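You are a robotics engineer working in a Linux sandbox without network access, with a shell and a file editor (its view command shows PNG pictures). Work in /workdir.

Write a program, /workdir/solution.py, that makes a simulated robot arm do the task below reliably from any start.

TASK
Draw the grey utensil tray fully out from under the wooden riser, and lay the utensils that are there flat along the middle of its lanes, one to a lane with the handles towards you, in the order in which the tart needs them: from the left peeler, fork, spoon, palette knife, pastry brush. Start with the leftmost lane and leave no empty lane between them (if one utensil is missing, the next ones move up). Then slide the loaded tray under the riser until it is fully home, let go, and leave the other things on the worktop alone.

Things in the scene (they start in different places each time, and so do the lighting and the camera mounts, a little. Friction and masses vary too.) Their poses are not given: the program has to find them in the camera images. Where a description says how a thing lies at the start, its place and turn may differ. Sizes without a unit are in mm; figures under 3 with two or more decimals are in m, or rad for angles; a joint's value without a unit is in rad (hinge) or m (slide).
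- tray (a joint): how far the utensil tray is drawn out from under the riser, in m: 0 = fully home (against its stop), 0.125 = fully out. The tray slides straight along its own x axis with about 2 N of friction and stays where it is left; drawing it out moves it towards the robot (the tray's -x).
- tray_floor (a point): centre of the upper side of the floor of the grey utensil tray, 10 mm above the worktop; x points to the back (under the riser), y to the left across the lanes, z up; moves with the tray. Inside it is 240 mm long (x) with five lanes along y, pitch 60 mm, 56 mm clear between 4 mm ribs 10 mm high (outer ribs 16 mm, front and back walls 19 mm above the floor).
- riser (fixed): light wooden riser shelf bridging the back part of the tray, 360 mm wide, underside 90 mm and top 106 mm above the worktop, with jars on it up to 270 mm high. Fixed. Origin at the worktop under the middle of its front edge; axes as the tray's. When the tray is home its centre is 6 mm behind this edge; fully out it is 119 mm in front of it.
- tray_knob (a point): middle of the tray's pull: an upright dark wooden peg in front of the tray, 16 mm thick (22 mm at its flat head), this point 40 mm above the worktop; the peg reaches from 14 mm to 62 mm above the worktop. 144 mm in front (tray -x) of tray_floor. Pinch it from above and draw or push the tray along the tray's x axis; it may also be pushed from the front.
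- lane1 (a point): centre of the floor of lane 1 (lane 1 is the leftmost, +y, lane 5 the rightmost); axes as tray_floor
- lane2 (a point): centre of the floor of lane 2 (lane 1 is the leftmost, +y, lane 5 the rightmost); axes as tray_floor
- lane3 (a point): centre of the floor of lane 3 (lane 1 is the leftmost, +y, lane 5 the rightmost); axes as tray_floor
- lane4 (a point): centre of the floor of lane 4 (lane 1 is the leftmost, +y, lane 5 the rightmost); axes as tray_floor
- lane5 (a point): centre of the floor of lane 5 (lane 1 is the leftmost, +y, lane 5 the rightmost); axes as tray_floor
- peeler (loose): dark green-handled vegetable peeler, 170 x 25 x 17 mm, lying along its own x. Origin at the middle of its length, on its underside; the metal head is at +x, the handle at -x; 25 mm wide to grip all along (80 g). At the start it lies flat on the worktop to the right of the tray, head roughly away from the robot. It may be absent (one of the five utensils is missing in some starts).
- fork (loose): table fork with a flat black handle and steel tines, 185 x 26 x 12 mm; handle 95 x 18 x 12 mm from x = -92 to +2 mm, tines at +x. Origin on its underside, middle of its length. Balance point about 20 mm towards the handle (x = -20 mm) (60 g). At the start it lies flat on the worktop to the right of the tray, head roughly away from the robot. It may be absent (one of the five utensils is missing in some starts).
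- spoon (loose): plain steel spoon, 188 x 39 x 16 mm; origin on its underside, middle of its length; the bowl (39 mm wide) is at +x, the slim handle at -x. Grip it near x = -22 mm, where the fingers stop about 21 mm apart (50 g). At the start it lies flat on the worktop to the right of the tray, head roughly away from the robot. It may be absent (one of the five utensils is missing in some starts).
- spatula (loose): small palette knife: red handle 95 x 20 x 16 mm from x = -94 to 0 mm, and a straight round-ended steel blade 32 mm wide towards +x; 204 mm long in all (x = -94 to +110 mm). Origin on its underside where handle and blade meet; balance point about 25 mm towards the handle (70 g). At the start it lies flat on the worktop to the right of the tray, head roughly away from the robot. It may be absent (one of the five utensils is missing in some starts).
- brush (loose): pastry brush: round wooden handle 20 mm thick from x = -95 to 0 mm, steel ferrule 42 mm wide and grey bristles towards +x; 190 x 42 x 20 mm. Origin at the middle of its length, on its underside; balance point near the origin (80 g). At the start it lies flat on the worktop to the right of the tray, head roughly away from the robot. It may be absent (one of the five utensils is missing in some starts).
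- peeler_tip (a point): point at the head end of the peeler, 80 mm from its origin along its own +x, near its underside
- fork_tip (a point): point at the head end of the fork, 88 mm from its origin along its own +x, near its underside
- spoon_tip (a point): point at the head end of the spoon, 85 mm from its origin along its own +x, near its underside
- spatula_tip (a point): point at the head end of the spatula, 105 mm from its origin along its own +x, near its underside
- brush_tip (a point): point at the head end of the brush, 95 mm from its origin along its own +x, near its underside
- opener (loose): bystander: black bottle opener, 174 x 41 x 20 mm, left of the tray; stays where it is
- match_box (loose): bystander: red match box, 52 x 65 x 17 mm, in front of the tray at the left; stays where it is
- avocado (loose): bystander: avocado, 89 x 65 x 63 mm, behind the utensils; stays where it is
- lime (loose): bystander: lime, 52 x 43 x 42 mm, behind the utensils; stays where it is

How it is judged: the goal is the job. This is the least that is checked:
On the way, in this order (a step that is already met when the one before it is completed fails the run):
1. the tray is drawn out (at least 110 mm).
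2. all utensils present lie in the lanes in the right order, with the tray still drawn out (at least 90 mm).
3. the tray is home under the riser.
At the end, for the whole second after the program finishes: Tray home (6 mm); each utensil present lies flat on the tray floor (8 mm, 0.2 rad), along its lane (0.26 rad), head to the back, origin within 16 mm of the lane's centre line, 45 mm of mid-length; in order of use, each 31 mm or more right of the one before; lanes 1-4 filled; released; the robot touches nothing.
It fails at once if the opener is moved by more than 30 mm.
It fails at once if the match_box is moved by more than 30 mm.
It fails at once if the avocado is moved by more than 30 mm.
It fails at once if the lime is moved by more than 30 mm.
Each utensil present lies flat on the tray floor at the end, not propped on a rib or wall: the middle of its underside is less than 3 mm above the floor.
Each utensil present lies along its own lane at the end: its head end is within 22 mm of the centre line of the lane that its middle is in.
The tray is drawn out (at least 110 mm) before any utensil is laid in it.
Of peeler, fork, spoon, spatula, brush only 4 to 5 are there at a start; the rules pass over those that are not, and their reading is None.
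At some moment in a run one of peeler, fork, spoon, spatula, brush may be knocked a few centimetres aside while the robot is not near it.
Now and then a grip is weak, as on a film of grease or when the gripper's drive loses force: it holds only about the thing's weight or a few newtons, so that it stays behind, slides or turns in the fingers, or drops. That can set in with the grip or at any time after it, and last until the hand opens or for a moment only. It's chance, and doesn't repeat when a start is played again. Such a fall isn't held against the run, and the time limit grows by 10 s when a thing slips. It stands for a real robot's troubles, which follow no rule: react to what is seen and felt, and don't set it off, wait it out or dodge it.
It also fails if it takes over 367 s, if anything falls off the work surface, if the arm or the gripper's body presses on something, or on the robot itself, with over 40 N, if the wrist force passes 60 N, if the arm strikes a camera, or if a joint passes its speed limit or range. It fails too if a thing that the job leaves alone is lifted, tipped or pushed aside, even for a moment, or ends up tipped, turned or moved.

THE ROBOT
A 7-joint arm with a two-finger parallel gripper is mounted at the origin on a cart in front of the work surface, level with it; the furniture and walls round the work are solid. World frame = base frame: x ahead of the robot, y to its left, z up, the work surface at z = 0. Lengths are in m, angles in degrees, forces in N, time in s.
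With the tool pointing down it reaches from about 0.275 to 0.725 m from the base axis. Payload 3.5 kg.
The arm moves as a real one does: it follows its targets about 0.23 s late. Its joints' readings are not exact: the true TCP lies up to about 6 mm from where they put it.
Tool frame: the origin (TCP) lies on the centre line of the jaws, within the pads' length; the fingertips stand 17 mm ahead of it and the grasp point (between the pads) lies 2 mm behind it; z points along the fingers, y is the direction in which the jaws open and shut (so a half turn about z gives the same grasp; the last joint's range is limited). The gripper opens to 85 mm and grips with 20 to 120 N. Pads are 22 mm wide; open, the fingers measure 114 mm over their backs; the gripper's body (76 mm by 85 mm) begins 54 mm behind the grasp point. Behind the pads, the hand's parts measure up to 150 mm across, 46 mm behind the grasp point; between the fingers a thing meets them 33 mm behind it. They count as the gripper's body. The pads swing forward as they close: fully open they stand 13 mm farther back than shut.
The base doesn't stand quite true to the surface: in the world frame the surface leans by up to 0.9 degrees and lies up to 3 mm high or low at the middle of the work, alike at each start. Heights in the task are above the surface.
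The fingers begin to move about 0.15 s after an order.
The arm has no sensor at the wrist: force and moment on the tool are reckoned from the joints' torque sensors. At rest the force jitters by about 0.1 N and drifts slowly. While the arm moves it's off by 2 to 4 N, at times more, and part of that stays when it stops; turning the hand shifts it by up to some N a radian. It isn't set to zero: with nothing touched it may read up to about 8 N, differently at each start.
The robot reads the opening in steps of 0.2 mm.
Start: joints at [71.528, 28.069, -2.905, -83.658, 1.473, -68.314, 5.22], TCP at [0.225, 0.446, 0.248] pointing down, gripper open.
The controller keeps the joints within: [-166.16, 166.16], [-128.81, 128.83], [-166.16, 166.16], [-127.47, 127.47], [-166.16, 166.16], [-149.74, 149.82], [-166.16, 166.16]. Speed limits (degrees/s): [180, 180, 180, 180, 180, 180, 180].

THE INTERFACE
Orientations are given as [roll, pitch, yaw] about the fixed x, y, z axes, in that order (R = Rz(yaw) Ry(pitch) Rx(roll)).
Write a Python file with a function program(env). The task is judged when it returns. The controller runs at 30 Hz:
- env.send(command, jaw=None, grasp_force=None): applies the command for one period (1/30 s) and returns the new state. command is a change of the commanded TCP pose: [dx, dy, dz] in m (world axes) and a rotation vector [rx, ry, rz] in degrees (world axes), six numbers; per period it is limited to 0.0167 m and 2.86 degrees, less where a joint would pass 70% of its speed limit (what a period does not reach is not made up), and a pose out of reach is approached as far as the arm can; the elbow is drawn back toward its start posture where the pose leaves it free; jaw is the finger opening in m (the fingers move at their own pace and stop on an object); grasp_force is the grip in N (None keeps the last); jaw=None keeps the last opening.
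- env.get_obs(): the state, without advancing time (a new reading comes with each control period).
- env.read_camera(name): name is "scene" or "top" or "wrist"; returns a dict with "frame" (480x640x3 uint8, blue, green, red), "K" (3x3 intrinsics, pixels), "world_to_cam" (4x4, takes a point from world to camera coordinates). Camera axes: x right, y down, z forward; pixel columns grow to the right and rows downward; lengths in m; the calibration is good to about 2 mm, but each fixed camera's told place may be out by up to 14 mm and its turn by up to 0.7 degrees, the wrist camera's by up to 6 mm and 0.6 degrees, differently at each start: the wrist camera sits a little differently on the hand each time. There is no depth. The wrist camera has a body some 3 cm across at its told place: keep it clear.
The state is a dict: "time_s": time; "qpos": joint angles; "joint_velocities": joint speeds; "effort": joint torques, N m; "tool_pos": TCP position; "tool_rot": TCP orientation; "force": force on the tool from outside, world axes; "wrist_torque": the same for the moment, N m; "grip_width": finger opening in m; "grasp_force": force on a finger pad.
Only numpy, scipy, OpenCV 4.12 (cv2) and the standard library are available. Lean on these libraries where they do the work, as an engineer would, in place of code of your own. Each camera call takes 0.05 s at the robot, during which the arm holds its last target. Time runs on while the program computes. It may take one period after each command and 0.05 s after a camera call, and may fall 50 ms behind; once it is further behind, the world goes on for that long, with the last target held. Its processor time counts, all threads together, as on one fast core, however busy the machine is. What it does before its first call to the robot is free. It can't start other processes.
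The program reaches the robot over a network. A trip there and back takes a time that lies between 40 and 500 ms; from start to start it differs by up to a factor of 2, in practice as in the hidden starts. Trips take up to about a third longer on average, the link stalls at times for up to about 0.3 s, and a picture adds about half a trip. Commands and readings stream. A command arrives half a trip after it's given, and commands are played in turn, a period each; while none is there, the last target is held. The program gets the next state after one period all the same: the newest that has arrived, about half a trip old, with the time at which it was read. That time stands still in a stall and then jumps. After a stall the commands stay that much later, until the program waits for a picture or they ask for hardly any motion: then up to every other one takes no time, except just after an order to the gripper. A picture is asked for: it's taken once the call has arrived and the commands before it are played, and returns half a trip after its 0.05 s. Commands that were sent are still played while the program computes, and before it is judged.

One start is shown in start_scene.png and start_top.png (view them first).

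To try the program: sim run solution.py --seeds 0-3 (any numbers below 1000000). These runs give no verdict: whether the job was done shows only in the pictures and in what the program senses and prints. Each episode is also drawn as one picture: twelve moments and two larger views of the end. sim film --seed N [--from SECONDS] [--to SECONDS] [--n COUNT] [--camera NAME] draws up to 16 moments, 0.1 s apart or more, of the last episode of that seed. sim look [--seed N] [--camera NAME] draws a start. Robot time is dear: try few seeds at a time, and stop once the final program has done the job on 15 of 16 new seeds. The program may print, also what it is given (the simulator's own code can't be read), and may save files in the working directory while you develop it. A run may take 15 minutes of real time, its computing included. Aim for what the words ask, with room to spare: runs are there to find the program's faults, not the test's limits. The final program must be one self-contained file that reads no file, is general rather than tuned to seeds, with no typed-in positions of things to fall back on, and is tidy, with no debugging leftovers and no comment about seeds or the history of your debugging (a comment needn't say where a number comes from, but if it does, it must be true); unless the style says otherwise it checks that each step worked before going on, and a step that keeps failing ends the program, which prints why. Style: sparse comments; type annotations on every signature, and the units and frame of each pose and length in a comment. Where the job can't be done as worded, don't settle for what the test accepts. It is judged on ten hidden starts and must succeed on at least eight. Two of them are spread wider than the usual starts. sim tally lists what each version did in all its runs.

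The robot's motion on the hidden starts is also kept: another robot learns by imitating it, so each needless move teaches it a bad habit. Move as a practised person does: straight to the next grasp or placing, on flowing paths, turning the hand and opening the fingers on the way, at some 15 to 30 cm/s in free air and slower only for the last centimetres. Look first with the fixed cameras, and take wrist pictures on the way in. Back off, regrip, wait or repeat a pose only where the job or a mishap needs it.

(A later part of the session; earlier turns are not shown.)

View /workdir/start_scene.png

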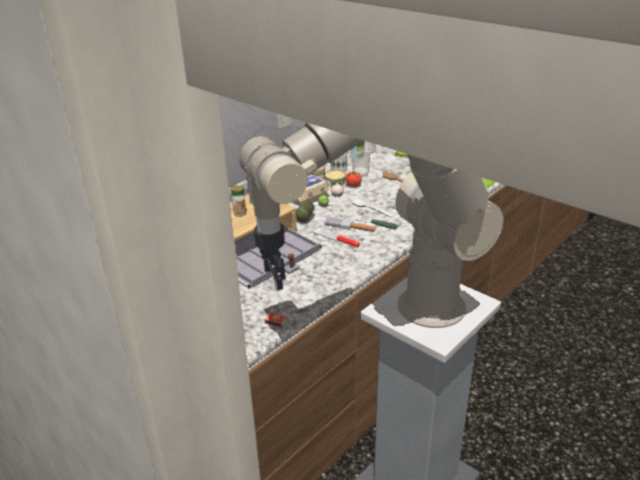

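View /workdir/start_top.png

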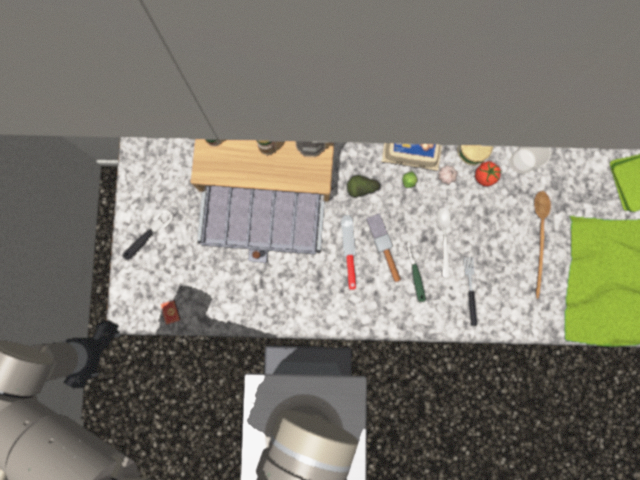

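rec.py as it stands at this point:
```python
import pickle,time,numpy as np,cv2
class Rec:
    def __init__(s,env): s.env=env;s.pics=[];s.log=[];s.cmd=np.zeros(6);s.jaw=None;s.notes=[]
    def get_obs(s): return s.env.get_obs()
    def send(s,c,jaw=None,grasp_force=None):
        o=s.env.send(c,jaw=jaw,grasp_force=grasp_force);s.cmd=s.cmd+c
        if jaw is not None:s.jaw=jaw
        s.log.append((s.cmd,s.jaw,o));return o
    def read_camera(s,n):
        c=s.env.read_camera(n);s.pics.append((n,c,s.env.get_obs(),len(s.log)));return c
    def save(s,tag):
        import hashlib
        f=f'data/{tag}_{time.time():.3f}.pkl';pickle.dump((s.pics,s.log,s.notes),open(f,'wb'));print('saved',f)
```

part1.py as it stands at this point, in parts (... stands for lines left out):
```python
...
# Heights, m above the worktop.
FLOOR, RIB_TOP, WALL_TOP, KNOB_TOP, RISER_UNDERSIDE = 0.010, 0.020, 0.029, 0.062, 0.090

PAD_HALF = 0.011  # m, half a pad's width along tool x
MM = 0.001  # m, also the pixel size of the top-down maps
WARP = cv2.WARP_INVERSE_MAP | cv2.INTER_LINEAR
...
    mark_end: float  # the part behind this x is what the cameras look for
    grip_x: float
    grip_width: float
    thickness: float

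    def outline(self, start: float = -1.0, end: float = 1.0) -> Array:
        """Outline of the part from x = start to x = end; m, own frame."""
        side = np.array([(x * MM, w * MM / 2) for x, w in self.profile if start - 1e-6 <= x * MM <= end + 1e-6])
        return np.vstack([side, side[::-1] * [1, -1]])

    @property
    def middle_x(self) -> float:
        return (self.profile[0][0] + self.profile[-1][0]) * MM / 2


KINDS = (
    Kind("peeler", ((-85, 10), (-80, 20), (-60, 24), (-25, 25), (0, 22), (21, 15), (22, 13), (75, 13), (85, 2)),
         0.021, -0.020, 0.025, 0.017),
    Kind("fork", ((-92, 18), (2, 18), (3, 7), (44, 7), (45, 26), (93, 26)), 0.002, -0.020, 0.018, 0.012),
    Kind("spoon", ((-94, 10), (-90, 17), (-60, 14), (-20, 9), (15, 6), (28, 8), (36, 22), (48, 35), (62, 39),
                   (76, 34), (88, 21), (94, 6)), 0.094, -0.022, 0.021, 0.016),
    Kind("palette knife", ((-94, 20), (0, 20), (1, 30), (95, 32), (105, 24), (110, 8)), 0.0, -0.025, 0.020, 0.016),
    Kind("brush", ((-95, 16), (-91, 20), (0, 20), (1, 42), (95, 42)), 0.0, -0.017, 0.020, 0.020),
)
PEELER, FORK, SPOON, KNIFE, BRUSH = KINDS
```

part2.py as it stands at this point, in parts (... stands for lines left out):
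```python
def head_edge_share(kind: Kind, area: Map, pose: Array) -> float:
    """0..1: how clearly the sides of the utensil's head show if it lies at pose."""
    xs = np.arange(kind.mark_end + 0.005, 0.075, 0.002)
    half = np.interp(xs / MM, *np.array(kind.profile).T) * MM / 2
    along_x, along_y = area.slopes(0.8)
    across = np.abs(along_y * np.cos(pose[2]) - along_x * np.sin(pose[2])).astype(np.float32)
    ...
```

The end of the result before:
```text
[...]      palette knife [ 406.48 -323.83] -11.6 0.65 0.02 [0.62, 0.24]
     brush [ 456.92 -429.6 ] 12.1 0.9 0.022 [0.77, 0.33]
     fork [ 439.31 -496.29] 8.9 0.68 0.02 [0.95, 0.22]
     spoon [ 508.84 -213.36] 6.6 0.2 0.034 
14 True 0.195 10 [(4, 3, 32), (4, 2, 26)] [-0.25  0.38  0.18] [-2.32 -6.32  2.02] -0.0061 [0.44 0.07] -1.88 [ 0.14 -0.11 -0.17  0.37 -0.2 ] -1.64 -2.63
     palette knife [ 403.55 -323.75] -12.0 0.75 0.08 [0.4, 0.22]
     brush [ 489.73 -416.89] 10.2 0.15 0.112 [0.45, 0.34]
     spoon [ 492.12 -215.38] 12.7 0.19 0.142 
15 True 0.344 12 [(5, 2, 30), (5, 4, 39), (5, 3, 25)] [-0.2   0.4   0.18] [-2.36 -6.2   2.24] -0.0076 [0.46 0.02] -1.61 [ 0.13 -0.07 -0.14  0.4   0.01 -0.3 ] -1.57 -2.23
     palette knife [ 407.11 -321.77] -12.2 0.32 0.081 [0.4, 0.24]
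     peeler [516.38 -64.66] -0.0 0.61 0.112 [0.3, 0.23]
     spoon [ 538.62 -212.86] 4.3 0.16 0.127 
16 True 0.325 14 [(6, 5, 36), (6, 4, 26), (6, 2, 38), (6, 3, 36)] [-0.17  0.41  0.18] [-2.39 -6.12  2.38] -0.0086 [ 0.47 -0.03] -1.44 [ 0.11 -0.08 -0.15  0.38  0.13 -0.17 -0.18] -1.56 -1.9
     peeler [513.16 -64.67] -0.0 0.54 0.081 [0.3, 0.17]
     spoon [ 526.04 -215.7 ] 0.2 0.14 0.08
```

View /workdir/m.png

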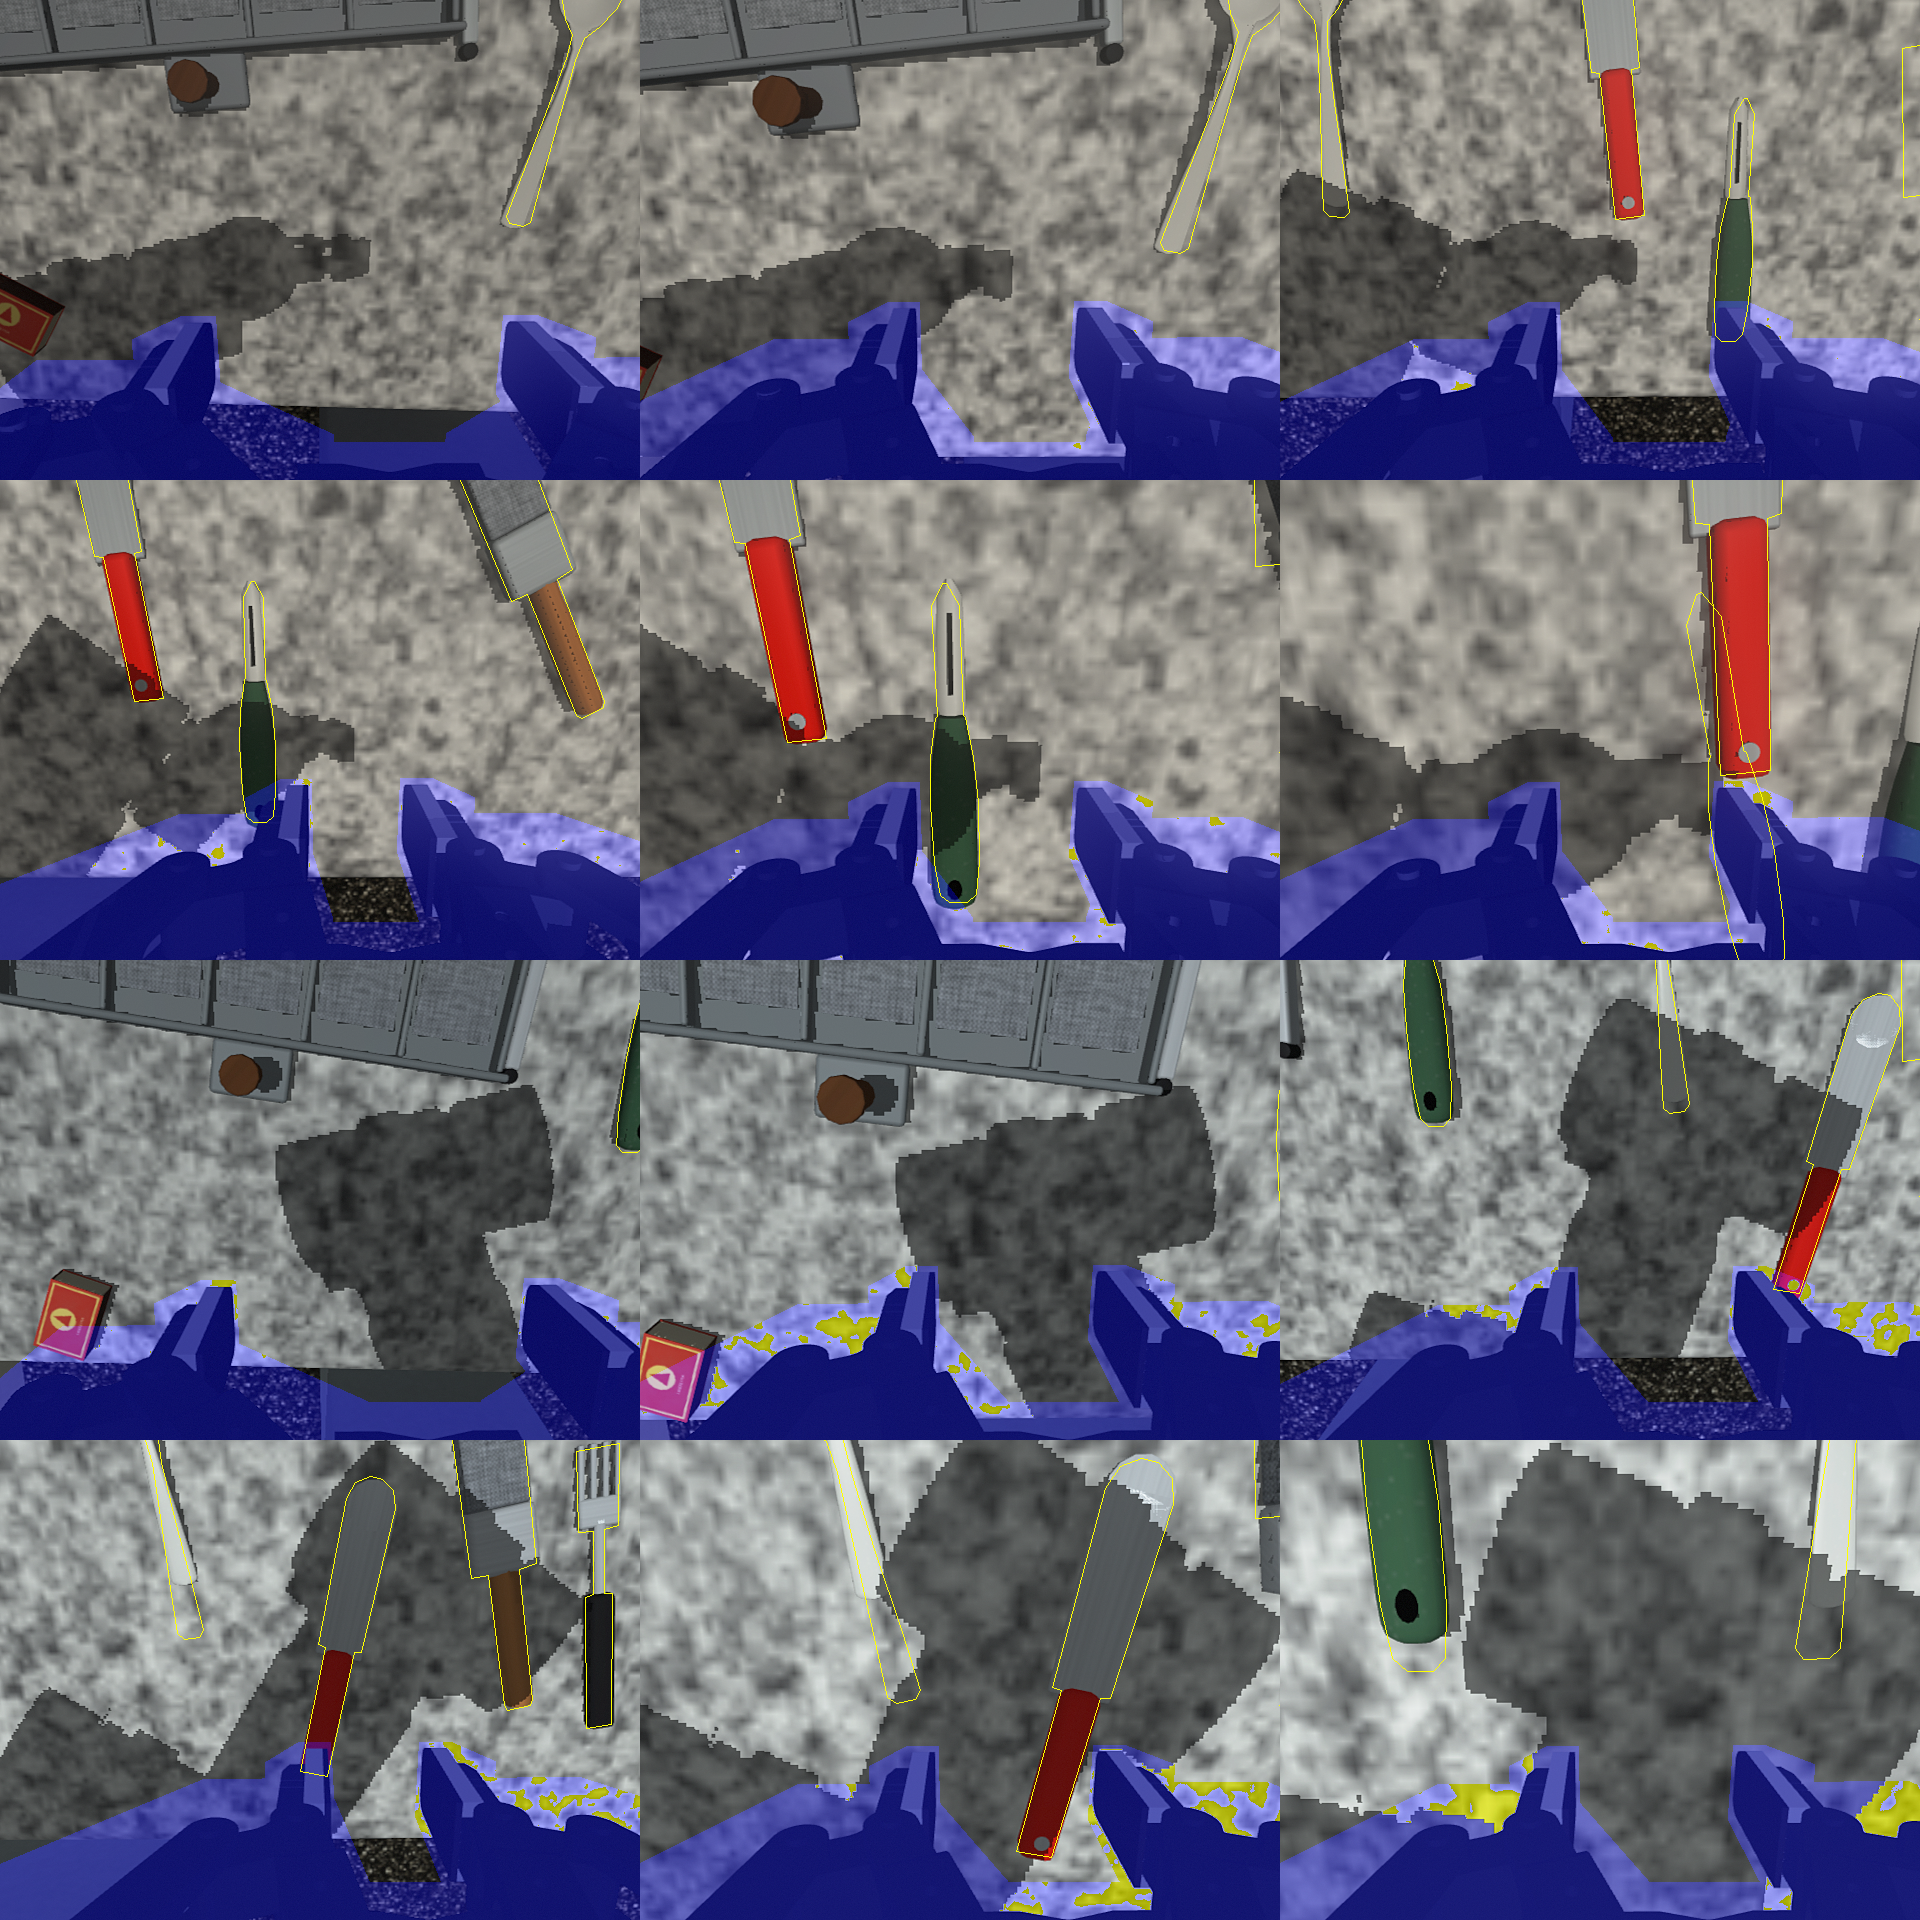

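```bash
cd /workdir; python3 - <<'E'
s=open('part1.py').read()
s=s.replace('''PAD_HALF = 0.011''','''GRIP_FORCE = 25.0  # N
PAD_HALF = 0.011''')
s=s.replace('''    thickness: float

''','''    thickness: float
    tip_height: float  # of the fingertips above its underside when gripped

''')
s=s.replace('0.025, 0.017)','0.025, 0.017, 0.005)').replace('0.018, 0.012)','0.018, 0.012, 0.003)').replace('0.021, 0.016)','0.021, 0.016, 0.003)').replace('0.020, 0.016)','0.020, 0.016, 0.004)').replace('0.020, 0.020)','0.020, 0.020, 0.004)')
s=s.replace('''    @property
    def middle_x''','''    def half_width(self, x: Array) -> Array:
        """Half its width at x, negative beyond its ends; m."""
        return np.interp(x / MM, *np.array(self.profile).T, left=-99, right=-99) * MM / 2

    @property
    def middle_x''')
open('part1.py','w').write(s)
s=open('part2.py').read()
s=s.replace('half = np.interp(xs / MM, *np.array(kind.profile).T) * MM / 2','half = kind.half_width(xs)')
open('part2.py','w').write(s)
E
cat > part3.py <<'E'


# ---------------------------------------------------------------- the job

FREE, BRISK, GENTLE, CREEP = 0.28, 0.16, 0.05, 0.008  # m/s
LOOK_HEIGHT, WIDE_LOOK_HEIGHT = 0.115, 0.19  # m, of the TCP for wrist pictures
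CARRY_HEIGHT = 0.075  # m, of a carried utensil's underside: clear of the knob and the fruit
LOOK_OPENING = 0.052  # m, leaves a view of a handle between the fingers
ATTEMPTS = 5


@dataclass(frozen=True)
class Grasp:
    """How a utensil is to be taken; lengths in m."""

    along: float  # x of the pads in the utensil's frame
    opening: float
    tip: float  # height of the fingertips
    hang: float  # fingertips above the utensil's underside


def grid(xs: Any, ys: Any) -> Array:
    return np.stack(np.meshgrid(xs, ys, indexing="ij"), axis=-1)


class Job:
    def __init__(self, env: Any) -> None:
        self.arm = Arm(env)
        tool = np.eye(4)
        wrist = self.arm.picture("wrist")
        tool[:3, :3] = Rotation.from_euler("xyz", self.arm.state["tool_rot"], degrees=True).as_matrix()
        tool[:3, 3] = self.arm.state["tool_pos"]
        self.camera = WristCamera(np.linalg.inv(wrist["world_to_cam"] @ tool))
        top = self.arm.picture("top")
        view = View(top["frame"], top["K"], np.linalg.inv(top["world_to_cam"]), np.ones(top["frame"].shape[:2], np.uint8))
        self.home, self.out = survey_tray(view)  # tray's pose when home; how far it is drawn out, m
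        found = survey_utensils(view, self.tray)
        faintest = min(KINDS, key=lambda kind: found[kind][1])
        absent = faintest if found[faintest][1] < SEEN - 0.04 else None
        self.doubtful = faintest if absent is None and found[faintest][1] < SEEN + 0.1 else None
        self.poses = {kind: found[kind][0] for kind in KINDS if kind is not absent}  # in the order of use
        self.seen_close: set[Kind] = set()
        print("tray", self.home, self.out, {k.name: (p, s) for k, (p, s) in found.items()})  # DEV

    @property
    def tray(self) -> Array:
        return shifted(self.home, -self.out)

    def run(self) -> None:
        self.clear_tray_path()
        self.draw_tray()
        self.load_tray()
        self.push_tray()
        print("Done:", ", ".join(kind.name for kind in self.poses), "laid in the tray, and the tray is home.")

    # ---- geometry

    def at(self, pose: Array, height: float) -> Array:
        """TCP [x, y, z, yaw] (world) at a height over the pose, the yaw within the last joint's range."""
        easiest = np.arctan2(pose[1], pose[0]) + 0.25
        return np.array([pose[0], pose[1], self.camera.worktop_z(pose) + height, easiest + wrap(pose[2] - easiest)])

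    def route(self, start: Array, goal: Array, limit: float) -> list[Leg]:
        """Legs from start to goal (TCP, world) that keep before tray x = limit (m) along the riser."""
        (x0, y0), (x1, y1) = to_local(self.tray, [start[:2], goal[:2]])
        corner_y = max(-RISER_HALF_WIDTH - 0.08, min(y0, y1))
        if max(y0, y1) > corner_y and max(x0, x1) > limit + 0.005:
            share = (corner_y - y0) / (y1 - y0)
            if x0 + share * (x1 - x0) > limit + 0.005:
                via = start + share * (goal - start)
                via[:3] = *to_world(self.tray, [limit, corner_y]), max(start[2], goal[2])
                return [Leg(via, FREE), Leg(goal, FREE)]
        return [Leg(goal, FREE)]

    def travel(self, goal: Array, jaw: Optional[float]) -> None:
        """Take the empty hand up clear of the tray and over to goal (TCP, world)."""
        legs, start = [], self.arm.target.copy()
        clear_z = self.camera.worktop_z(start) + KNOB_TOP + 0.025
        if start[2] < clear_z:
            start[2] = clear_z
            legs.append(Leg(start, BRISK))
        first, *rest = self.route(start, goal, self.out - HOME_BEHIND_EDGE - 0.1)
        self.arm.move([*legs, Leg(first.to, first.speed, jaw), *rest])

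    def terrain(self, points: Array, without: Kind) -> Array:
        """Height (m) of the tray, the riser and the other utensils at world points."""
        x, y = np.moveaxis(to_local(self.tray, points), -1, 0)
        in_tray = (abs(x) < TRAY_HALF[0]) & (abs(y) < TRAY_HALF[1] + 0.012)
        height = np.select(
            [(x > self.out - HOME_BEHIND_EDGE) & (abs(y) < RISER_HALF_WIDTH), np.hypot(x - KNOB_X, y) < 0.012,
             in_tray & (abs(x) > 0.120), in_tray & (abs(y) > 0.148), in_tray & (abs(y % LANE_PITCH - 0.030) < 0.002),
             in_tray, (abs(x - KNOB_X) < 0.02) & (abs(y) < 0.026)],
            [0.106, KNOB_TOP, WALL_TOP, 0.026, RIB_TOP, FLOOR, 0.014])
        for kind, pose in self.poses.items():
            if kind is not without:
                x, y = np.moveaxis(to_local(pose, points), -1, 0)
                height = np.maximum(height, (abs(y) < kind.half_width(x)) * (self.base(pose) + kind.thickness))
        return height

    def base(self, pose: Array) -> float:
        """Height (m) of the floor under a utensil at pose: the tray's or the worktop's."""
        return FLOOR if np.all(abs(to_local(self.tray, pose[:2])) < TRAY_HALF) else 0.0

    def underside(self, kind: Kind, pose: Array) -> Callable[[float], float]:
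        """Height (m) of the utensil's underside along its x, as it would rest on what is beneath it."""
        xs = np.arange(kind.profile[0][0] + 4, kind.profile[-1][0] - 3, 2) * MM
        points = grid(xs, np.linspace(-1, 1, 9))
        points[..., 1] *= np.maximum(kind.half_width(xs) - 0.003, 0)[:, None]
        beneath = self.terrain(to_world(pose, points), kind)
        beneath = np.where(beneath < KNOB_TOP, beneath, 0).max(1)
        slopes = np.linspace(-0.3, 0.3, 61)
        levels = (beneath - slopes[:, None] * (xs - kind.grip_x)).max(1)
        return lambda x: float(levels.min() + slopes[levels.argmin()] * (x - kind.grip_x))

    def plan_grasp(self, kind: Kind) -> Grasp:
        """The grasp nearest the balance point for which the fingers and the hand have room."""
        pose, options = self.poses[kind], []
        underside = self.underside(kind, pose)
        for back in np.arange(0, 0.051, 0.01):
            for play in (0.020, 0.014, 0.010, 0.007):
                along, half = kind.grip_x - back, (kind.grip_width + play) / 2
                lowest = 0.0
                # Half length, inner and outer y, and rise over the tips of: pads, fingers' backs, hand.
                for length, inner, outer, rise in ((0.012, kind.grip_width / 2, half + 0.008, 0.0),
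                                                   (0.012, half, half + 0.015, 0.009), (0.045, 0.0, 0.080, 0.058)):
                    ys = np.linspace(inner, outer, 12)
                    points = to_world(pose, grid(along + np.linspace(-length, length, 9), np.r_[ys, -ys]))
                    lowest = max(lowest, self.terrain(points, kind).max() - rise)
                tip = max(lowest + 0.003, min(underside(along), lowest) + kind.tip_height)
                shallow = max(0.0, tip - underside(along) - kind.tip_height)
                grasp = Grasp(along, 2 * half, tip, kind.tip_height + shallow)
                options.append((shallow + 0.06 * back + 0.15 * (0.020 - play), grasp))
            if min(option[0] for option in options) <= 0.06 * (back + 0.01):
                break
        return min(options, key=lambda option: option[0])[1]

    def lane_pose(self, kind: Kind) -> Array:
        return shifted(self.tray, -kind.middle_x, (2 - list(self.poses).index(kind)) * LANE_PITCH)

    def well_laid(self, kind: Kind) -> bool:
        lane, pose = self.lane_pose(kind), self.poses[kind]
        outline = to_local(lane, to_world(pose, kind.outline())) - [kind.middle_x, 0]
        return bool(np.all(abs(outline) < [0.121, 0.030]) and abs(to_local(lane, pose[:2])[1]) < 0.010
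                    and abs(wrap(pose[2] - lane[2])) < 0.15)

    # ---- looking

    def shoot(self) -> Shot:
        picture = self.arm.picture("wrist")
        return Shot(picture["frame"], picture["K"], np.linalg.inv(picture["world_to_cam"]), self.arm.opening)

    def look_from(self, goal: Array, jaw: Optional[float] = LOOK_OPENING) -> tuple[View, bool]:
        """Go to goal (TCP, world) and take a picture; also tells if the worktop's height is known there."""
        self.travel(goal, jaw)
        shot = self.shoot()
        measured = self.camera.learn(shot, self.tray)
        x = self.camera.values; print(f"  t={self.arm.state['time_s']:.1f} look", measured, len(self.camera.pad_points), np.degrees(x[:3]), x[3:6] * 1e3, round(x[6], 4), np.degrees(x[7:9]), "z", round(self.camera.worktop_z(goal) * 1e3, 2))  # DEV
        return self.camera.view(shot), measured

    def sight(self, kind: Kind, view: View, guess: Array, radius: float, swing: float,
              height: Optional[float] = None) -> tuple[Optional[Array], float]:
        """The utensil's pose in a wrist view (None if it is not there) and the share of it in sight."""
        if height is None:
            height = self.base(guess) + kind.thickness / 2
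        reach = 0.115 * np.minimum(1, abs(turn(guess[2])[:, 0]) + swing + 0.25)
        area = Map(view, guess, reach + radius, height)
        stencil, cue = STENCILS[kind], utensil_cue(kind, area, self.tray, True)
        for other, pose in self.poses.items():
            if other is not kind and kind in (FORK, SPOON):
                cue[area.region(pose, other.outline())] = 0
        pose, score = stencil.find(cue, area, guess, radius, swing)
        weights = np.abs(stencil.weights)
        share = float(np.vdot(stencil.sample(area.valid.astype(np.float32), area.corner, pose), weights) / weights.sum())
        if swing > np.pi / 2 and kind is not SPOON:
            reverse = shifted(pose, kind.profile[0][0] * MM + kind.mark_end) + [0, 0, np.pi]
            pose = max(pose, reverse, key=lambda p: head_edge_share(kind, area, p) + 0.1 * np.cos(p[2] - guess[2]))
        print(f"    sight {kind.name} d={to_local(guess, pose[:2]) * 1e3} dyaw={np.degrees(wrap(pose[2] - guess[2])):.1f} score {score:.2f} share {share:.2f}")  # DEV
        self.arm.env.notes.append((len(self.arm.env.pics) - 1, kind.name, view.K, view.cam_to_world, view.plane, np.packbits(view.clear), guess, radius, swing, height, pose, score, share, self.tray, {k.name: p for k, p in self.poses.items()}))  # DEV
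        return (pose if share > 0.15 and score > (0.3 if kind is SPOON else SEEN) * share else None), share

    def spot(self, kind: Kind, view: View, radius: float, swing: float) -> float:
        """Update the utensil's pose from a view; returns the share of it in sight, 0 if not found."""
        pose, share = self.sight(kind, view, self.poses[kind], radius, swing)
        if pose is None:
            return 0.0
        self.poses[kind] = np.append(pose[:2], wrap(pose[2]))
        self.seen_close.add(kind)
        return share

    def approach(self, kind: Kind, lost: bool) -> bool:
        """Bring the hand over the utensil and fix its pose and its neighbours'; False if it is not found."""
        height = LOOK_HEIGHT if self.camera.shots else WIDE_LOOK_HEIGHT
        for _ in range(4):
            over = shifted(self.poses[kind], kind.grip_x)
            view, measured = self.look_from(self.at(over, height))
            share = 0.0 if lost else self.spot(kind, view, 0.04, 0.3)
            if share < 0.6:
                share = self.spot(kind, view, 0.12, np.pi if lost else 1.2) or share
            if not share:
                if not self.search(kind):
                    return False
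            elif share < 0.6 or np.linalg.norm(to_local(over, self.poses[kind][:2])) > 0.07:
                height = LOOK_HEIGHT
            elif measured or height < LOOK_HEIGHT:
                break
            else:
                height -= 0.055
            lost = False
        for other in self.poses:
            outline = to_world(self.poses[other], other.outline())
            if other is not kind and abs(to_local(self.poses[kind], outline)[:, 1]).min() < 0.07:
                self.spot(other, view, 0.03, 0.2)
        return True

    def search(self, kind: Kind) -> bool:
        """Look for a lost utensil from higher up: where it was, then over the tray and the worktop."""
        last = self.poses[kind]
        stops = [np.array([0.43, self.tray[1] - offset, 0.0]) for offset in (0.0, 0.3, 0.55)]
        stops.sort(key=lambda stop: np.linalg.norm(stop[:2] - last[:2]))
        if kind is self.doubtful:
            return False
        for stop in stops:
            view, _ = self.look_from(self.at(stop, WIDE_LOOK_HEIGHT))
            pose, share = self.sight(kind, view, np.append(stop[:2], last[2]), 0.2, np.pi)
            if pose is not None and share > 0.4:
                self.poses[kind] = pose
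                return True
        return False

    # ---- utensils

    def descend(self, pose: Array, tip: float, opening: float, jaw: Optional[float] = None) -> None:
        """Go down over pose until the fingertips, at this opening, are at the height tip; m."""
        goal = self.at(pose, tip + fingertip_z(opening))
        above = min(0.045, max(self.arm.target[2] - goal[2], 0.008))
        self.arm.move([Leg(goal + [0, 0, above, 0], BRISK, jaw), Leg(goal + [0, 0, 0.008, 0], 0.12), Leg(goal, GENTLE)], 0.33)

    def transfer(self, kind: Kind, goal: Array) -> bool:
        """Pick the utensil up from under the hand and lay it at the goal pose; False if it was lost on the way."""
        grasp = self.plan_grasp(kind)
        self.descend(shifted(self.poses[kind], grasp.along), grasp.tip, kind.grip_width, grasp.opening)
        self.hook("grasp", kind)  # DEV
        width = self.arm.close()
        print(f"  t={self.arm.state['time_s']:.1f} {kind.name} {grasp} width {width:.4f}")  # DEV
        if width < 0.004:
            self.arm.hold(0.4, grasp.opening)
            return False

        def dropped() -> bool:
            if self.arm.opening > 0.5 * width:
                hand = np.append(self.arm.state["tool_pos"][:2], np.radians(self.arm.state["tool_rot"][2]))
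                self.poses[kind] = shifted(hand, -grasp.along)
            return self.arm.opening <= 0.5 * width

        offset = grasp.hang + fingertip_z(width)
        start = self.arm.target.copy()
        start[2] = self.camera.worktop_z(start) + CARRY_HEIGHT + offset
        over = self.at(shifted(goal, grasp.along), CARRY_HEIGHT + offset)
        limit = to_local(self.tray, over[:2])[0] if self.base(goal) else 1.0
        if not self.arm.move([Leg(start, BRISK), *self.route(start, over, limit)], 0.5, dropped):
            return False
        shot = self.shoot()
        tool = self.camera.tool_pose(shot)
        held = shifted(np.append(tool[:2, 3], np.arctan2(tool[1, 0], tool[0, 0])), -grasp.along)
        height = tool[2, 3] - self.camera.worktop_z(held) - offset + kind.thickness / 2
        seen, _ = self.sight(kind, self.camera.view(shot), held, 0.02, 0.0, height)
        if dropped():
            return False
        self.descend(shifted(goal, grasp.along), self.base(goal) + grasp.hang + 0.001, width)
        self.hook("lay", kind)  # DEV
        self.release(width + 0.008)
        self.poses[kind] = goal
        return self.spot(kind, self.camera.view(self.shoot()), 0.025, 0.2) > 0

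    def hook(self, what, kind): pass  # DEV

    def release(self, opening: float) -> None:
        self.arm.hold(0.3, opening)

    def place(self, kind: Kind, goal: Callable[[], Array], done: Callable[[], bool]) -> None:
        """Move the utensil to the goal pose, taking it again as often as mishaps demand."""
        lost = False
        for attempt in range(ATTEMPTS):
            if not self.approach(kind, lost):
                if kind is not self.doubtful or attempt:
                    raise Failure(f"the {kind.name} is nowhere to be seen")
                del self.poses[kind]
                return
            if done():
                return
            lost = not self.transfer(kind, goal())
            if not lost and done():
                return
            print(f"The {kind.name} did not arrive as it should; taking it again.")
        raise Failure(f"the {kind.name} could not be laid down in {ATTEMPTS} attempts")

    def in_tray_path(self, kind: Kind) -> bool:
        """Whether the tray would meet the utensil, or leave the fingers no room beside it."""
        fingers = box(kind.grip_x - 0.015, kind.grip_x + 0.015, 0.022)
        x, y = to_local(self.home, to_world(self.poses[kind], np.vstack([kind.outline(), fingers]))).T
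        return bool(np.any((x > -TRAVEL - TRAY_HALF[0] - 0.012) & (x < -TRAY_HALF[0] - self.out + 0.02)
                           & (abs(y) < TRAY_HALF[1] + 0.018)))

    def free_spot(self, kind: Kind) -> Array:
        """A pose to the right of the tray, among the other utensils, with room for the fingers."""
        others = np.vstack([to_world(pose, np.c_[np.linspace(-0.095, 0.11, 12), np.zeros(12)])
                            for other, pose in self.poses.items() if other is not kind])
        x = float(np.clip(self.poses[kind][0], others[:, 0].min() + 0.1, others[:, 0].max() - 0.1))
        right_of_tray = to_world(self.home, [[-0.25, -0.22], [0, -0.22]])[:, 1].min()

        def merit(y: float) -> float:
            line = np.c_[x + np.linspace(-0.095, 0.11, 12), np.full(12, y)]
            return min(np.linalg.norm(line[:, None] - others, axis=2).min(), 0.06) + 0.02 * y

        return np.array([x, max(right_of_tray - np.arange(0, 0.4, 0.005), key=merit), 0.0])

    def clear_tray_path(self) -> None:
        for kind in list(self.poses):
            if self.in_tray_path(kind):
                print(f"The {kind.name} lies in the tray's way; moving it aside.")
                self.place(kind, lambda: self.free_spot(kind), lambda: not self.in_tray_path(kind))

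    def load_tray(self) -> None:
        pending = list(self.poses)
        for _ in range(3):
            for kind in pending:
                self.place(kind, lambda: self.lane_pose(kind), lambda: self.well_laid(kind))
            view, _ = self.look_from(self.at(shifted(self.tray, -0.075), 0.165))
            self.fix_knob(view, 0.03)
            pending = [kind for kind in self.poses if not (self.spot(kind, view, 0.025, 0.2) and self.well_laid(kind))]
            if not pending:
                return
            print("Not lying right:", ", ".join(kind.name for kind in pending))
        raise Failure("the utensils keep getting out of their lanes")

    # ---- tray

    def fix_knob(self, view: View, radius: float) -> None:
        """Update how far the tray is drawn out from where the knob is seen."""
        knob, score = find_knob(view, shifted(self.tray, KNOB_X), radius)
        if score < 0.3:
            raise Failure("the tray's knob is not where it should be")
        self.out = KNOB_X - float(to_local(self.home, knob)[0])
        print(f"  knob out {self.out:.4f} across {to_local(self.home, knob)[1]:.4f} score {score:.2f}")  # DEV

    def locate_tray(self) -> None:
        """Fix the tray with the wrist camera on the way to the knob, and shift the top camera's finds to suit."""
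        told = self.home
        for back, height, jaw in ((0.07, WIDE_LOOK_HEIGHT + 0.02, None), (0.02, LOOK_HEIGHT + 0.01, LOOK_OPENING))[bool(self.camera.shots):]:
            view, _ = self.look_from(self.at(shifted(self.tray, KNOB_X - back), height), jaw)
            knob, score = find_knob(view, shifted(self.tray, KNOB_X), 0.05)
            print("  knob", knob, score)  # DEV
            if score > SEEN:
                self.home = shifted(np.append(knob, self.home[2]), self.out - KNOB_X)
        if score <= SEEN:
            raise Failure("the wrist camera does not see the tray's knob")
        self.home = shifted(np.append(knob, find_tray_yaw(view, self.tray)), self.out - KNOB_X)
        print("  home", self.home, told)  # DEV
        offset = to_world(self.tray, [KNOB_X, 0]) - to_world(told, [KNOB_X - self.out, 0])
        for kind in set(self.poses) - self.seen_close:
            self.poses[kind] = self.poses[kind] + [*offset, 0]

    def slide_tray(self, to: float) -> None:
        """Pinch the knob, slide the tray to one of its stops (to, m drawn out), let go and see where it is."""
        way = np.sign(to - self.out)
        self.descend(shifted(self.tray, KNOB_X), KNOB_TOP - 0.026, 0.022, 0.044)
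        width = self.arm.close()
        print(f"  t={self.arm.state['time_s']:.1f} knob width {width:.4f}")  # DEV

        def knob_at(out: float) -> Array:
            return self.at(shifted(self.home, KNOB_X - out), KNOB_TOP - 0.026 + fingertip_z(0.022))

        self.arm.move([Leg(knob_at(to - way * 0.01), 0.12), Leg(knob_at(to - way * 0.002), 0.04)], 0.33, lambda: self.arm.opening < 0.008)
        self.hook("stop", way)  # DEV
        self.release(0.044)
        self.out = KNOB_X - float(to_local(self.home, self.arm.target[:2])[0])
        self.fix_knob(self.camera.view(self.shoot()), 0.02)

    def draw_tray(self) -> None:
        self.locate_tray()
        self.slide_tray(TRAVEL)

    def push_tray(self) -> None:
        self.slide_tray(0.0)
        self.arm.move([Leg(self.at(shifted(self.tray, KNOB_X), KNOB_TOP + 0.03), BRISK),
                       Leg(self.at(shifted(self.tray, KNOB_X - 0.04), KNOB_TOP + 0.07), BRISK)])


def program(env: Any) -> None:
    try:
        Job(env).run()
    except Failure as failure:
        print(f"Stopped: {failure}.")
E
cat > touch.py <<'E'

class TouchJob(Job):
    def creep(self, d, step, n, limit):
        self.arm.hold(0.9)
        f0=np.mean([self.arm.hold(0) or self.arm.state['force'] for _ in range(4)],0);out=[]
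        p0=self.arm.target.copy()
        for i in range(n):
            self.arm.send(np.append(d*step,0));self.arm.hold(0.6)
            f=-(self.arm.state['force']-f0)@d;out.append((round((i+1)*step*1e3,1),round(float((self.arm.state['tool_pos']-p0[:3])@d*1e3),1),round(float(f),1)))
            if f>limit:break
        print('   CREEP',out)
        return p0
    def hook(self, what, kind):
        if what=='stop':
            d=-kind*np.array([np.cos(self.home[2]),np.sin(self.home[2]),0])
            self.creep(d,.001,9,18)
        elif kind in list(self.poses)[:1]+list(self.poses)[2:4]:
            print('   touch',what,kind.name,self.arm.opening,'tip extra',fingertip_z(kind.grip_width)-fingertip_z(self.arm.opening))
            if what=='lay' and kind is list(self.poses)[0]:
                w=self.arm.opening
                for j in (w-.003,w-.0015,w-.0005,0):
                    self.arm.hold(.8,j);print('   jaw',round(j,4),self.arm.opening,self.arm.state['grasp_force'])
            p0=self.creep(np.array([0,0,-1.]),.001 if what=='grasp' else .0007,10,16 if what=='grasp' else 6)
            self.arm.move([Leg(p0,.05)],.2)
Job=TouchJob
E
cat > mk.sh <<'E'
#!/bin/bash
# usage: mk.sh out.py [extra.py]
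cat part1.py part2.py part3.py $2 > $1
cat >> $1 <<'F'

_program = program
def program(env):
    import sys, traceback
    sys.path.insert(0, '/workdir')
    from rec import Rec
    np.set_printoptions(precision=3, suppress=True, linewidth=200, legacy='1.25')
    r = Rec(env)
    try:
        _program(r)
    except Exception:
        print(traceback.format_exc())
    r.save('run')
F
E
chmod +x mk.sh; ./mk.sh dev.py touch.py; time sim run dev.py --seeds 2
```

```text
seed 2: stopped at 131.34 s: the force at the wrist passed 60 N (131.34 s, 3.23 s of it while the program computed)
  peaks (forces smoothed over 0.04 s; joint_speed as a share of its limit): {'wrist_N': 61.5, 'joint_speed': 0.38}
  printed:
    tray [ 0.632  0.139 -0.1  ] 0.019718361286050118 {'palette knife': (array([ 0.444, -0.088, -0.07 ]), 0.7986700534820557), 'peeler': (array([ 0.504, -0.297, -0.101]), 0.7330636978149414), 'brush': (array([ 0.487, -0.443,  0.247]), 0.7741203308105469), 'fork': (array([ 0.394, -0.356, -0.   ]), 0.7962095737457275), 'spoon': (array([ 0.389, -0.206,  0.193]), 0.7574012279510498)}
      t=3.3 look False 2 [ 0.114 -0.071 -0.454] [-0.408 -5.993 -1.62 ] -0.0006 [0. 0.] z 0.0
      knob [0.465 0.151] 0.8329252004623413
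      t=4.3 look True 4 [-0.496  0.073 -0.469] [-0.84  -7.457 -1.148] -0.0013 [0.451 0.446] z -0.97
      knob [0.465 0.151] 0.7807726263999939
      home [ 0.628  0.134 -0.102] [ 0.632  0.139 -0.1  ]
      t=5.8 knob width 0.0204
       CREEP [(1.0, -0.2, 0.8), (2.0, 0.9, 1.0), (3.0, 1.9, 0.7), (4.0, 3.0, 0.9), (5.0, 3.3, 5.4), (6.0, 3.4, 9.8), (7.0, 3.4, 14.3), (8.0, 3.4, 18.7)]
      knob out 0.1269 across 0.0003 score 0.70
      t=16.3 look False 6 [-0.501  0.07  -0.464] [-0.847 -7.462 -1.156] -0.0009 [0.451 0.448] z -4.21
        sight peeler d=[-6.693 -3.743] dyaw=0.3 score 0.81 share 1.00
      t=17.2 look True 8 [-0.467  0.075 -0.457] [-0.866 -7.367 -1.224] -0.0003 [0.579 0.38 ] z -2.7
        sight peeler d=[2.296 1.496] dyaw=0.6 score 0.76 share 0.96
        sight fork d=[ 8.391 31.341] dyaw=8.4 score 0.05 share 0.08
        sight spoon d=[-3.364 14.096] dyaw=-11.0 score 0.08 share 0.15
       touch grasp peeler 0.044986 tip extra 0.0020607541132742213
       CREEP [(1.0, 0.6, -0.4), (2.0, 1.7, -1.2), (3.0, 2.7, -1.6), (4.0, 3.1, 6.0), (5.0, 3.2, 17.7)]
      t=23.0 peeler Grasp(along=-0.02, opening=0.045, tip=0.005, hang=0.005) width 0.0244
        sight peeler d=[ 4.101 -0.964] dyaw=0.0 score 0.46 share 0.52
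       touch lay peeler 0.024402 tip extra -3.34319986588158e-05
       jaw 0.0214 0.024402 25.96206396818161
       jaw 0.0229 0.024402 25.96097230911255
       jaw 0.0239 0.024402 25.960130095481873
       jaw 0 0.024402 25.96090167760849
       CREEP [(0.7, -0.1, -0.3), (1.4, 1.0, -0.0), (2.1, 1.8, 0.0), (2.8, 2.5, 0.2), (3.5, 3.2, -0.3), (4.2, 4.0, -0.5), (4.9, 4.6, -0.8), (5.6, 5.0, 3.6), (6.3, 5.1, 13.5)]
        sight peeler d=[ 3.769 -0.606] dyaw=0.1 score 0.54 share 0.62
      t=41.5 look True 10 [-0.183 -0.146 -0.426] [-0.261 -6.651 -1.842] 0.0023 [1.017 0.164] z -3.05
        sight fork d=[-5.59  -5.347] dyaw=-2.1 score 0.83 share 1.00
        sight brush d=[-7.199 -2.374] dyaw=0.2 score 0.77 share 0.90
      t=43.1 fork Grasp(along=-0.02, opening=0.038, tip=0.003, hang=0.003) width 0.0173
        sight fork d=[2.539 0.657] dyaw=0.0 score 0.13 share 0.37
        sight fork d=[ 4.569 -2.048] dyaw=0.2 score 0.28 share 0.53
      t=50.5 look True 12 [-0.21  -0.328 -0.389] [ 0.236 -6.738 -1.84 ] 0.0017 [0.791 0.142] z -1.53
        sight spoon d=[  5.058 -15.962] dyaw=10.6 score 0.21 share 0.94
        sight spoon d=[  4.949 -16.04 ] dyaw=10.6 score 0.21 share 0.94
      t=51.7 look True 14 [-0.259 -0.318 -0.375] [ 0.215 -6.865 -1.848] 0.002 [0.723 0.097] z -1.26
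        sight spoon d=[ -8.108 144.215] dyaw=129.7 score 0.25 share 1.00
      t=53.3 look True 16 [-0.183 -0.366 -0.364] [ 0.344 -6.669 -1.541] -0.0005 [0.753 0.105] z -1.58
        sight spoon d=[-46.739 191.922] dyaw=9.9 score 0.20 share 0.79
      t=56.1 look True 18 [-0.289 -0.133 -0.388] [-0.29  -6.905 -0.592] -0.0057 [ 0.574 -0.08 ] z -2.61
        sight spoon d=[ -4.97  -55.012] dyaw=-120.0 score 0.37 share 0.95
      t=58.9 look True 20 [-0.145 -0.163 -0.4  ] [-0.213 -6.525 -1.169] -0.0021 [ 0.768 -0.057] z -2.88
        sight spoon d=[-46.529 -18.19 ] dyaw=-9.6 score 0.41 share 0.86
        sight peeler d=[-27.548 -53.394] dyaw=-20.2 score 0.11 share 0.12
        sight fork d=[ -1.438 -27.6  ] dyaw=4.7 score 0.23 share 0.66
       touch grasp spoon 0.041002 tip extra 0.001692874859872892
       CREEP [(1.0, 0.7, 0.1), (2.0, 1.6, 0.9), (3.0, 2.5, 4.0), (4.0, 3.2, 10.7), (5.0, 3.9, 14.8), (6.0, 5.3, 3.2), (7.0, 6.5, 6.0), (8.0, 7.3, 6.0), (9.0, 8.2, 5.8), (10.0, 9.1, 6.4)]
      t=68.9 spoon Grasp(along=-0.022, opening=0.041, tip=0.023, hang=0.003) width 0.0000
    The spoon did not arrive as it should; taking it again.
      t=70.3 look False 22 [-0.145 -0.163 -0.388] [-0.208 -6.514 -1.168] -0.0021 [ 0.768 -0.059] z -2.79
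        sight spoon d=[ 68.823 -37.67 ] dyaw=171.2 score 0.38 share 0.67
      t=73.8 look True 24 [-0.165 -0.211 -0.378] [-0.076 -6.568 -1.148] -0.0024 [ 0.747 -0.015] z -3.7
        sight spoon d=[-26.526  17.67 ] dyaw=18.2 score 0.15 share 1.00
        sight spoon d=[ -4.277 -21.37 ] dyaw=48.4 score 0.20 share 0.89
      t=75.2 look True 26 [-0.16  -0.209 -0.379] [-0.083 -6.556 -1.124] -0.0026 [ 0.75  -0.018] z -2.93
        sight spoon d=[  5.061 -40.008] dyaw=153.9 score 0.38 share 1.00
      t=79.1 look False 28 [-0.16  -0.208 -0.38 ] [-0.083 -6.558 -1.127] -0.0026 [ 0.75  -0.018] z -2.19
        sight spoon d=[31.947 44.337] dyaw=8.8 score 0.29 share 0.76
      t=85.3 look False 30 [-0.16  -0.209 -0.382] [-0.083 -6.556 -1.133] -0.0026 [ 0.75  -0.017] z -2.39
        sight spoon d=[-27.609 -17.47 ] dyaw=-13.1 score 0.27 share 0.77
        sight fork d=[ 7.008 -5.625] dyaw=31.6 score 0.05 share 0.06
       touch grasp spoon 0.041002 tip extra 0.001692874859872892
       CREEP [(1.0, 0.7, 0.1), (2.0, 1.5, 4.5), (3.0, 2.0, 13.6), (4.0, 2.3, 21.3)]
      t=96.2 spoon Grasp(along=-0.022, opening=0.041, tip=0.023, hang=0.003) width 0.0000
    The spoon did not arrive as it should; taking it again.
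      t=97.6 look False 32 [-0.16  -0.208 -0.382] [-0.084 -6.558 -1.137] -0.0026 [ 0.75  -0.017] z -2.13
        sight spoon d=[ 49.733 -11.241] dyaw=103.9 score 0.37 share 1.00
      t=102.3 look False 34 [-0.17  -0.207 -0.385] [-0.088 -6.582 -1.194] -0.0021 [ 0.747 -0.017] z -3.2
        sight spoon d=[-57.272  -3.197] dyaw=-4.6 score 0.28 share 0.80
      t=103.3 look False 36 [-0.17  -0.207 -0.385] [-0.09  -6.584 -1.199] -0.0021 [ 0.746 -0.017] z -3.61
        sight spoon d=[37.564 13.145] dyaw=9.5 score 0.25 share 0.74
        sight fork d=[  3.639 -29.252] dyaw=4.1 score 0.39 share 0.97
        sight palette knife d=[-35.362 -23.442] dyaw=-11.5 score 0.00 share 0.00
       touch grasp spoon 0.041002 tip extra 0.001692874859872892
       CREEP [(1.0, 0.6, 0.3), (2.0, 1.6, 0.3), (3.0, 2.6, 0.6), (4.0, 3.6, 0.1), (5.0, 4.7, 0.6), (6.0, 5.7, 0.6), (7.0, 6.5, 0.0), (8.0, 7.4, -0.0), (9.0, 8.5, -0.4), (10.0, 9.4, -0.4)]
      t=112.8 spoon Grasp(along=-0.032, opening=0.041, tip=0.032, hang=0.003980000000000001) width 0.0000
    The spoon did not arrive as it should; taking it again.
      t=114.2 look False 38 [-0.183 -0.207 -0.39 ] [-0.093 -6.617 -1.23 ] -0.0019 [ 0.737 -0.015] z -3.21
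        sight spoon d=[-30.917  79.263] dyaw=-121.9 score 0.36 share 0.79
      t=118.8 look False 40 [-0.183 -0.207 -0.39 ] [-0.093 -6.618 -1.237] -0.0019 [ 0.737 -0.015] z -2.14
        sight spoon d=[-32.869   0.56 ] dyaw=-2.1 score 0.34 share 0.94
      t=119.7 look False 42 [-0.184 -0.207 -0.391] [-0.095 -6.619 -1.24 ] -0.0019 [ 0.737 -0.015] z -1.67
        sight spoon d=[  0.981 -20.331] dyaw=15.8 score 0.28 share 0.86
        sight peeler d=[15.628  1.883] dyaw=-1.0 score 0.52 share 0.75
        sight fork d=[18.074 -1.713] dyaw=-4.7 score 0.44 share 1.00
       touch grasp spoon 0.041002 tip extra 0.001692874859872892
       CREEP [(1.0, 0.7, 0.2), (2.0, 1.7, 0.5), (3.0, 2.7, 1.0), (4.0, 3.2, 7.6), (5.0, 3.5, 14.2), (6.0, 3.8, 20.3)]
      t=126.3 spoon Grasp(along=-0.022, opening=0.041, tip=0.024999999999999998, hang=0.003) width 0.0176
        sight spoon d=[ 6.41  12.906] dyaw=0.0 score 0.21 share 0.49
seed 2 drawn, picture: /workdir/pics/film_5_2.png
1 run

real	3m54.128s
user	0m0.056s
sys	0m0.016s
```

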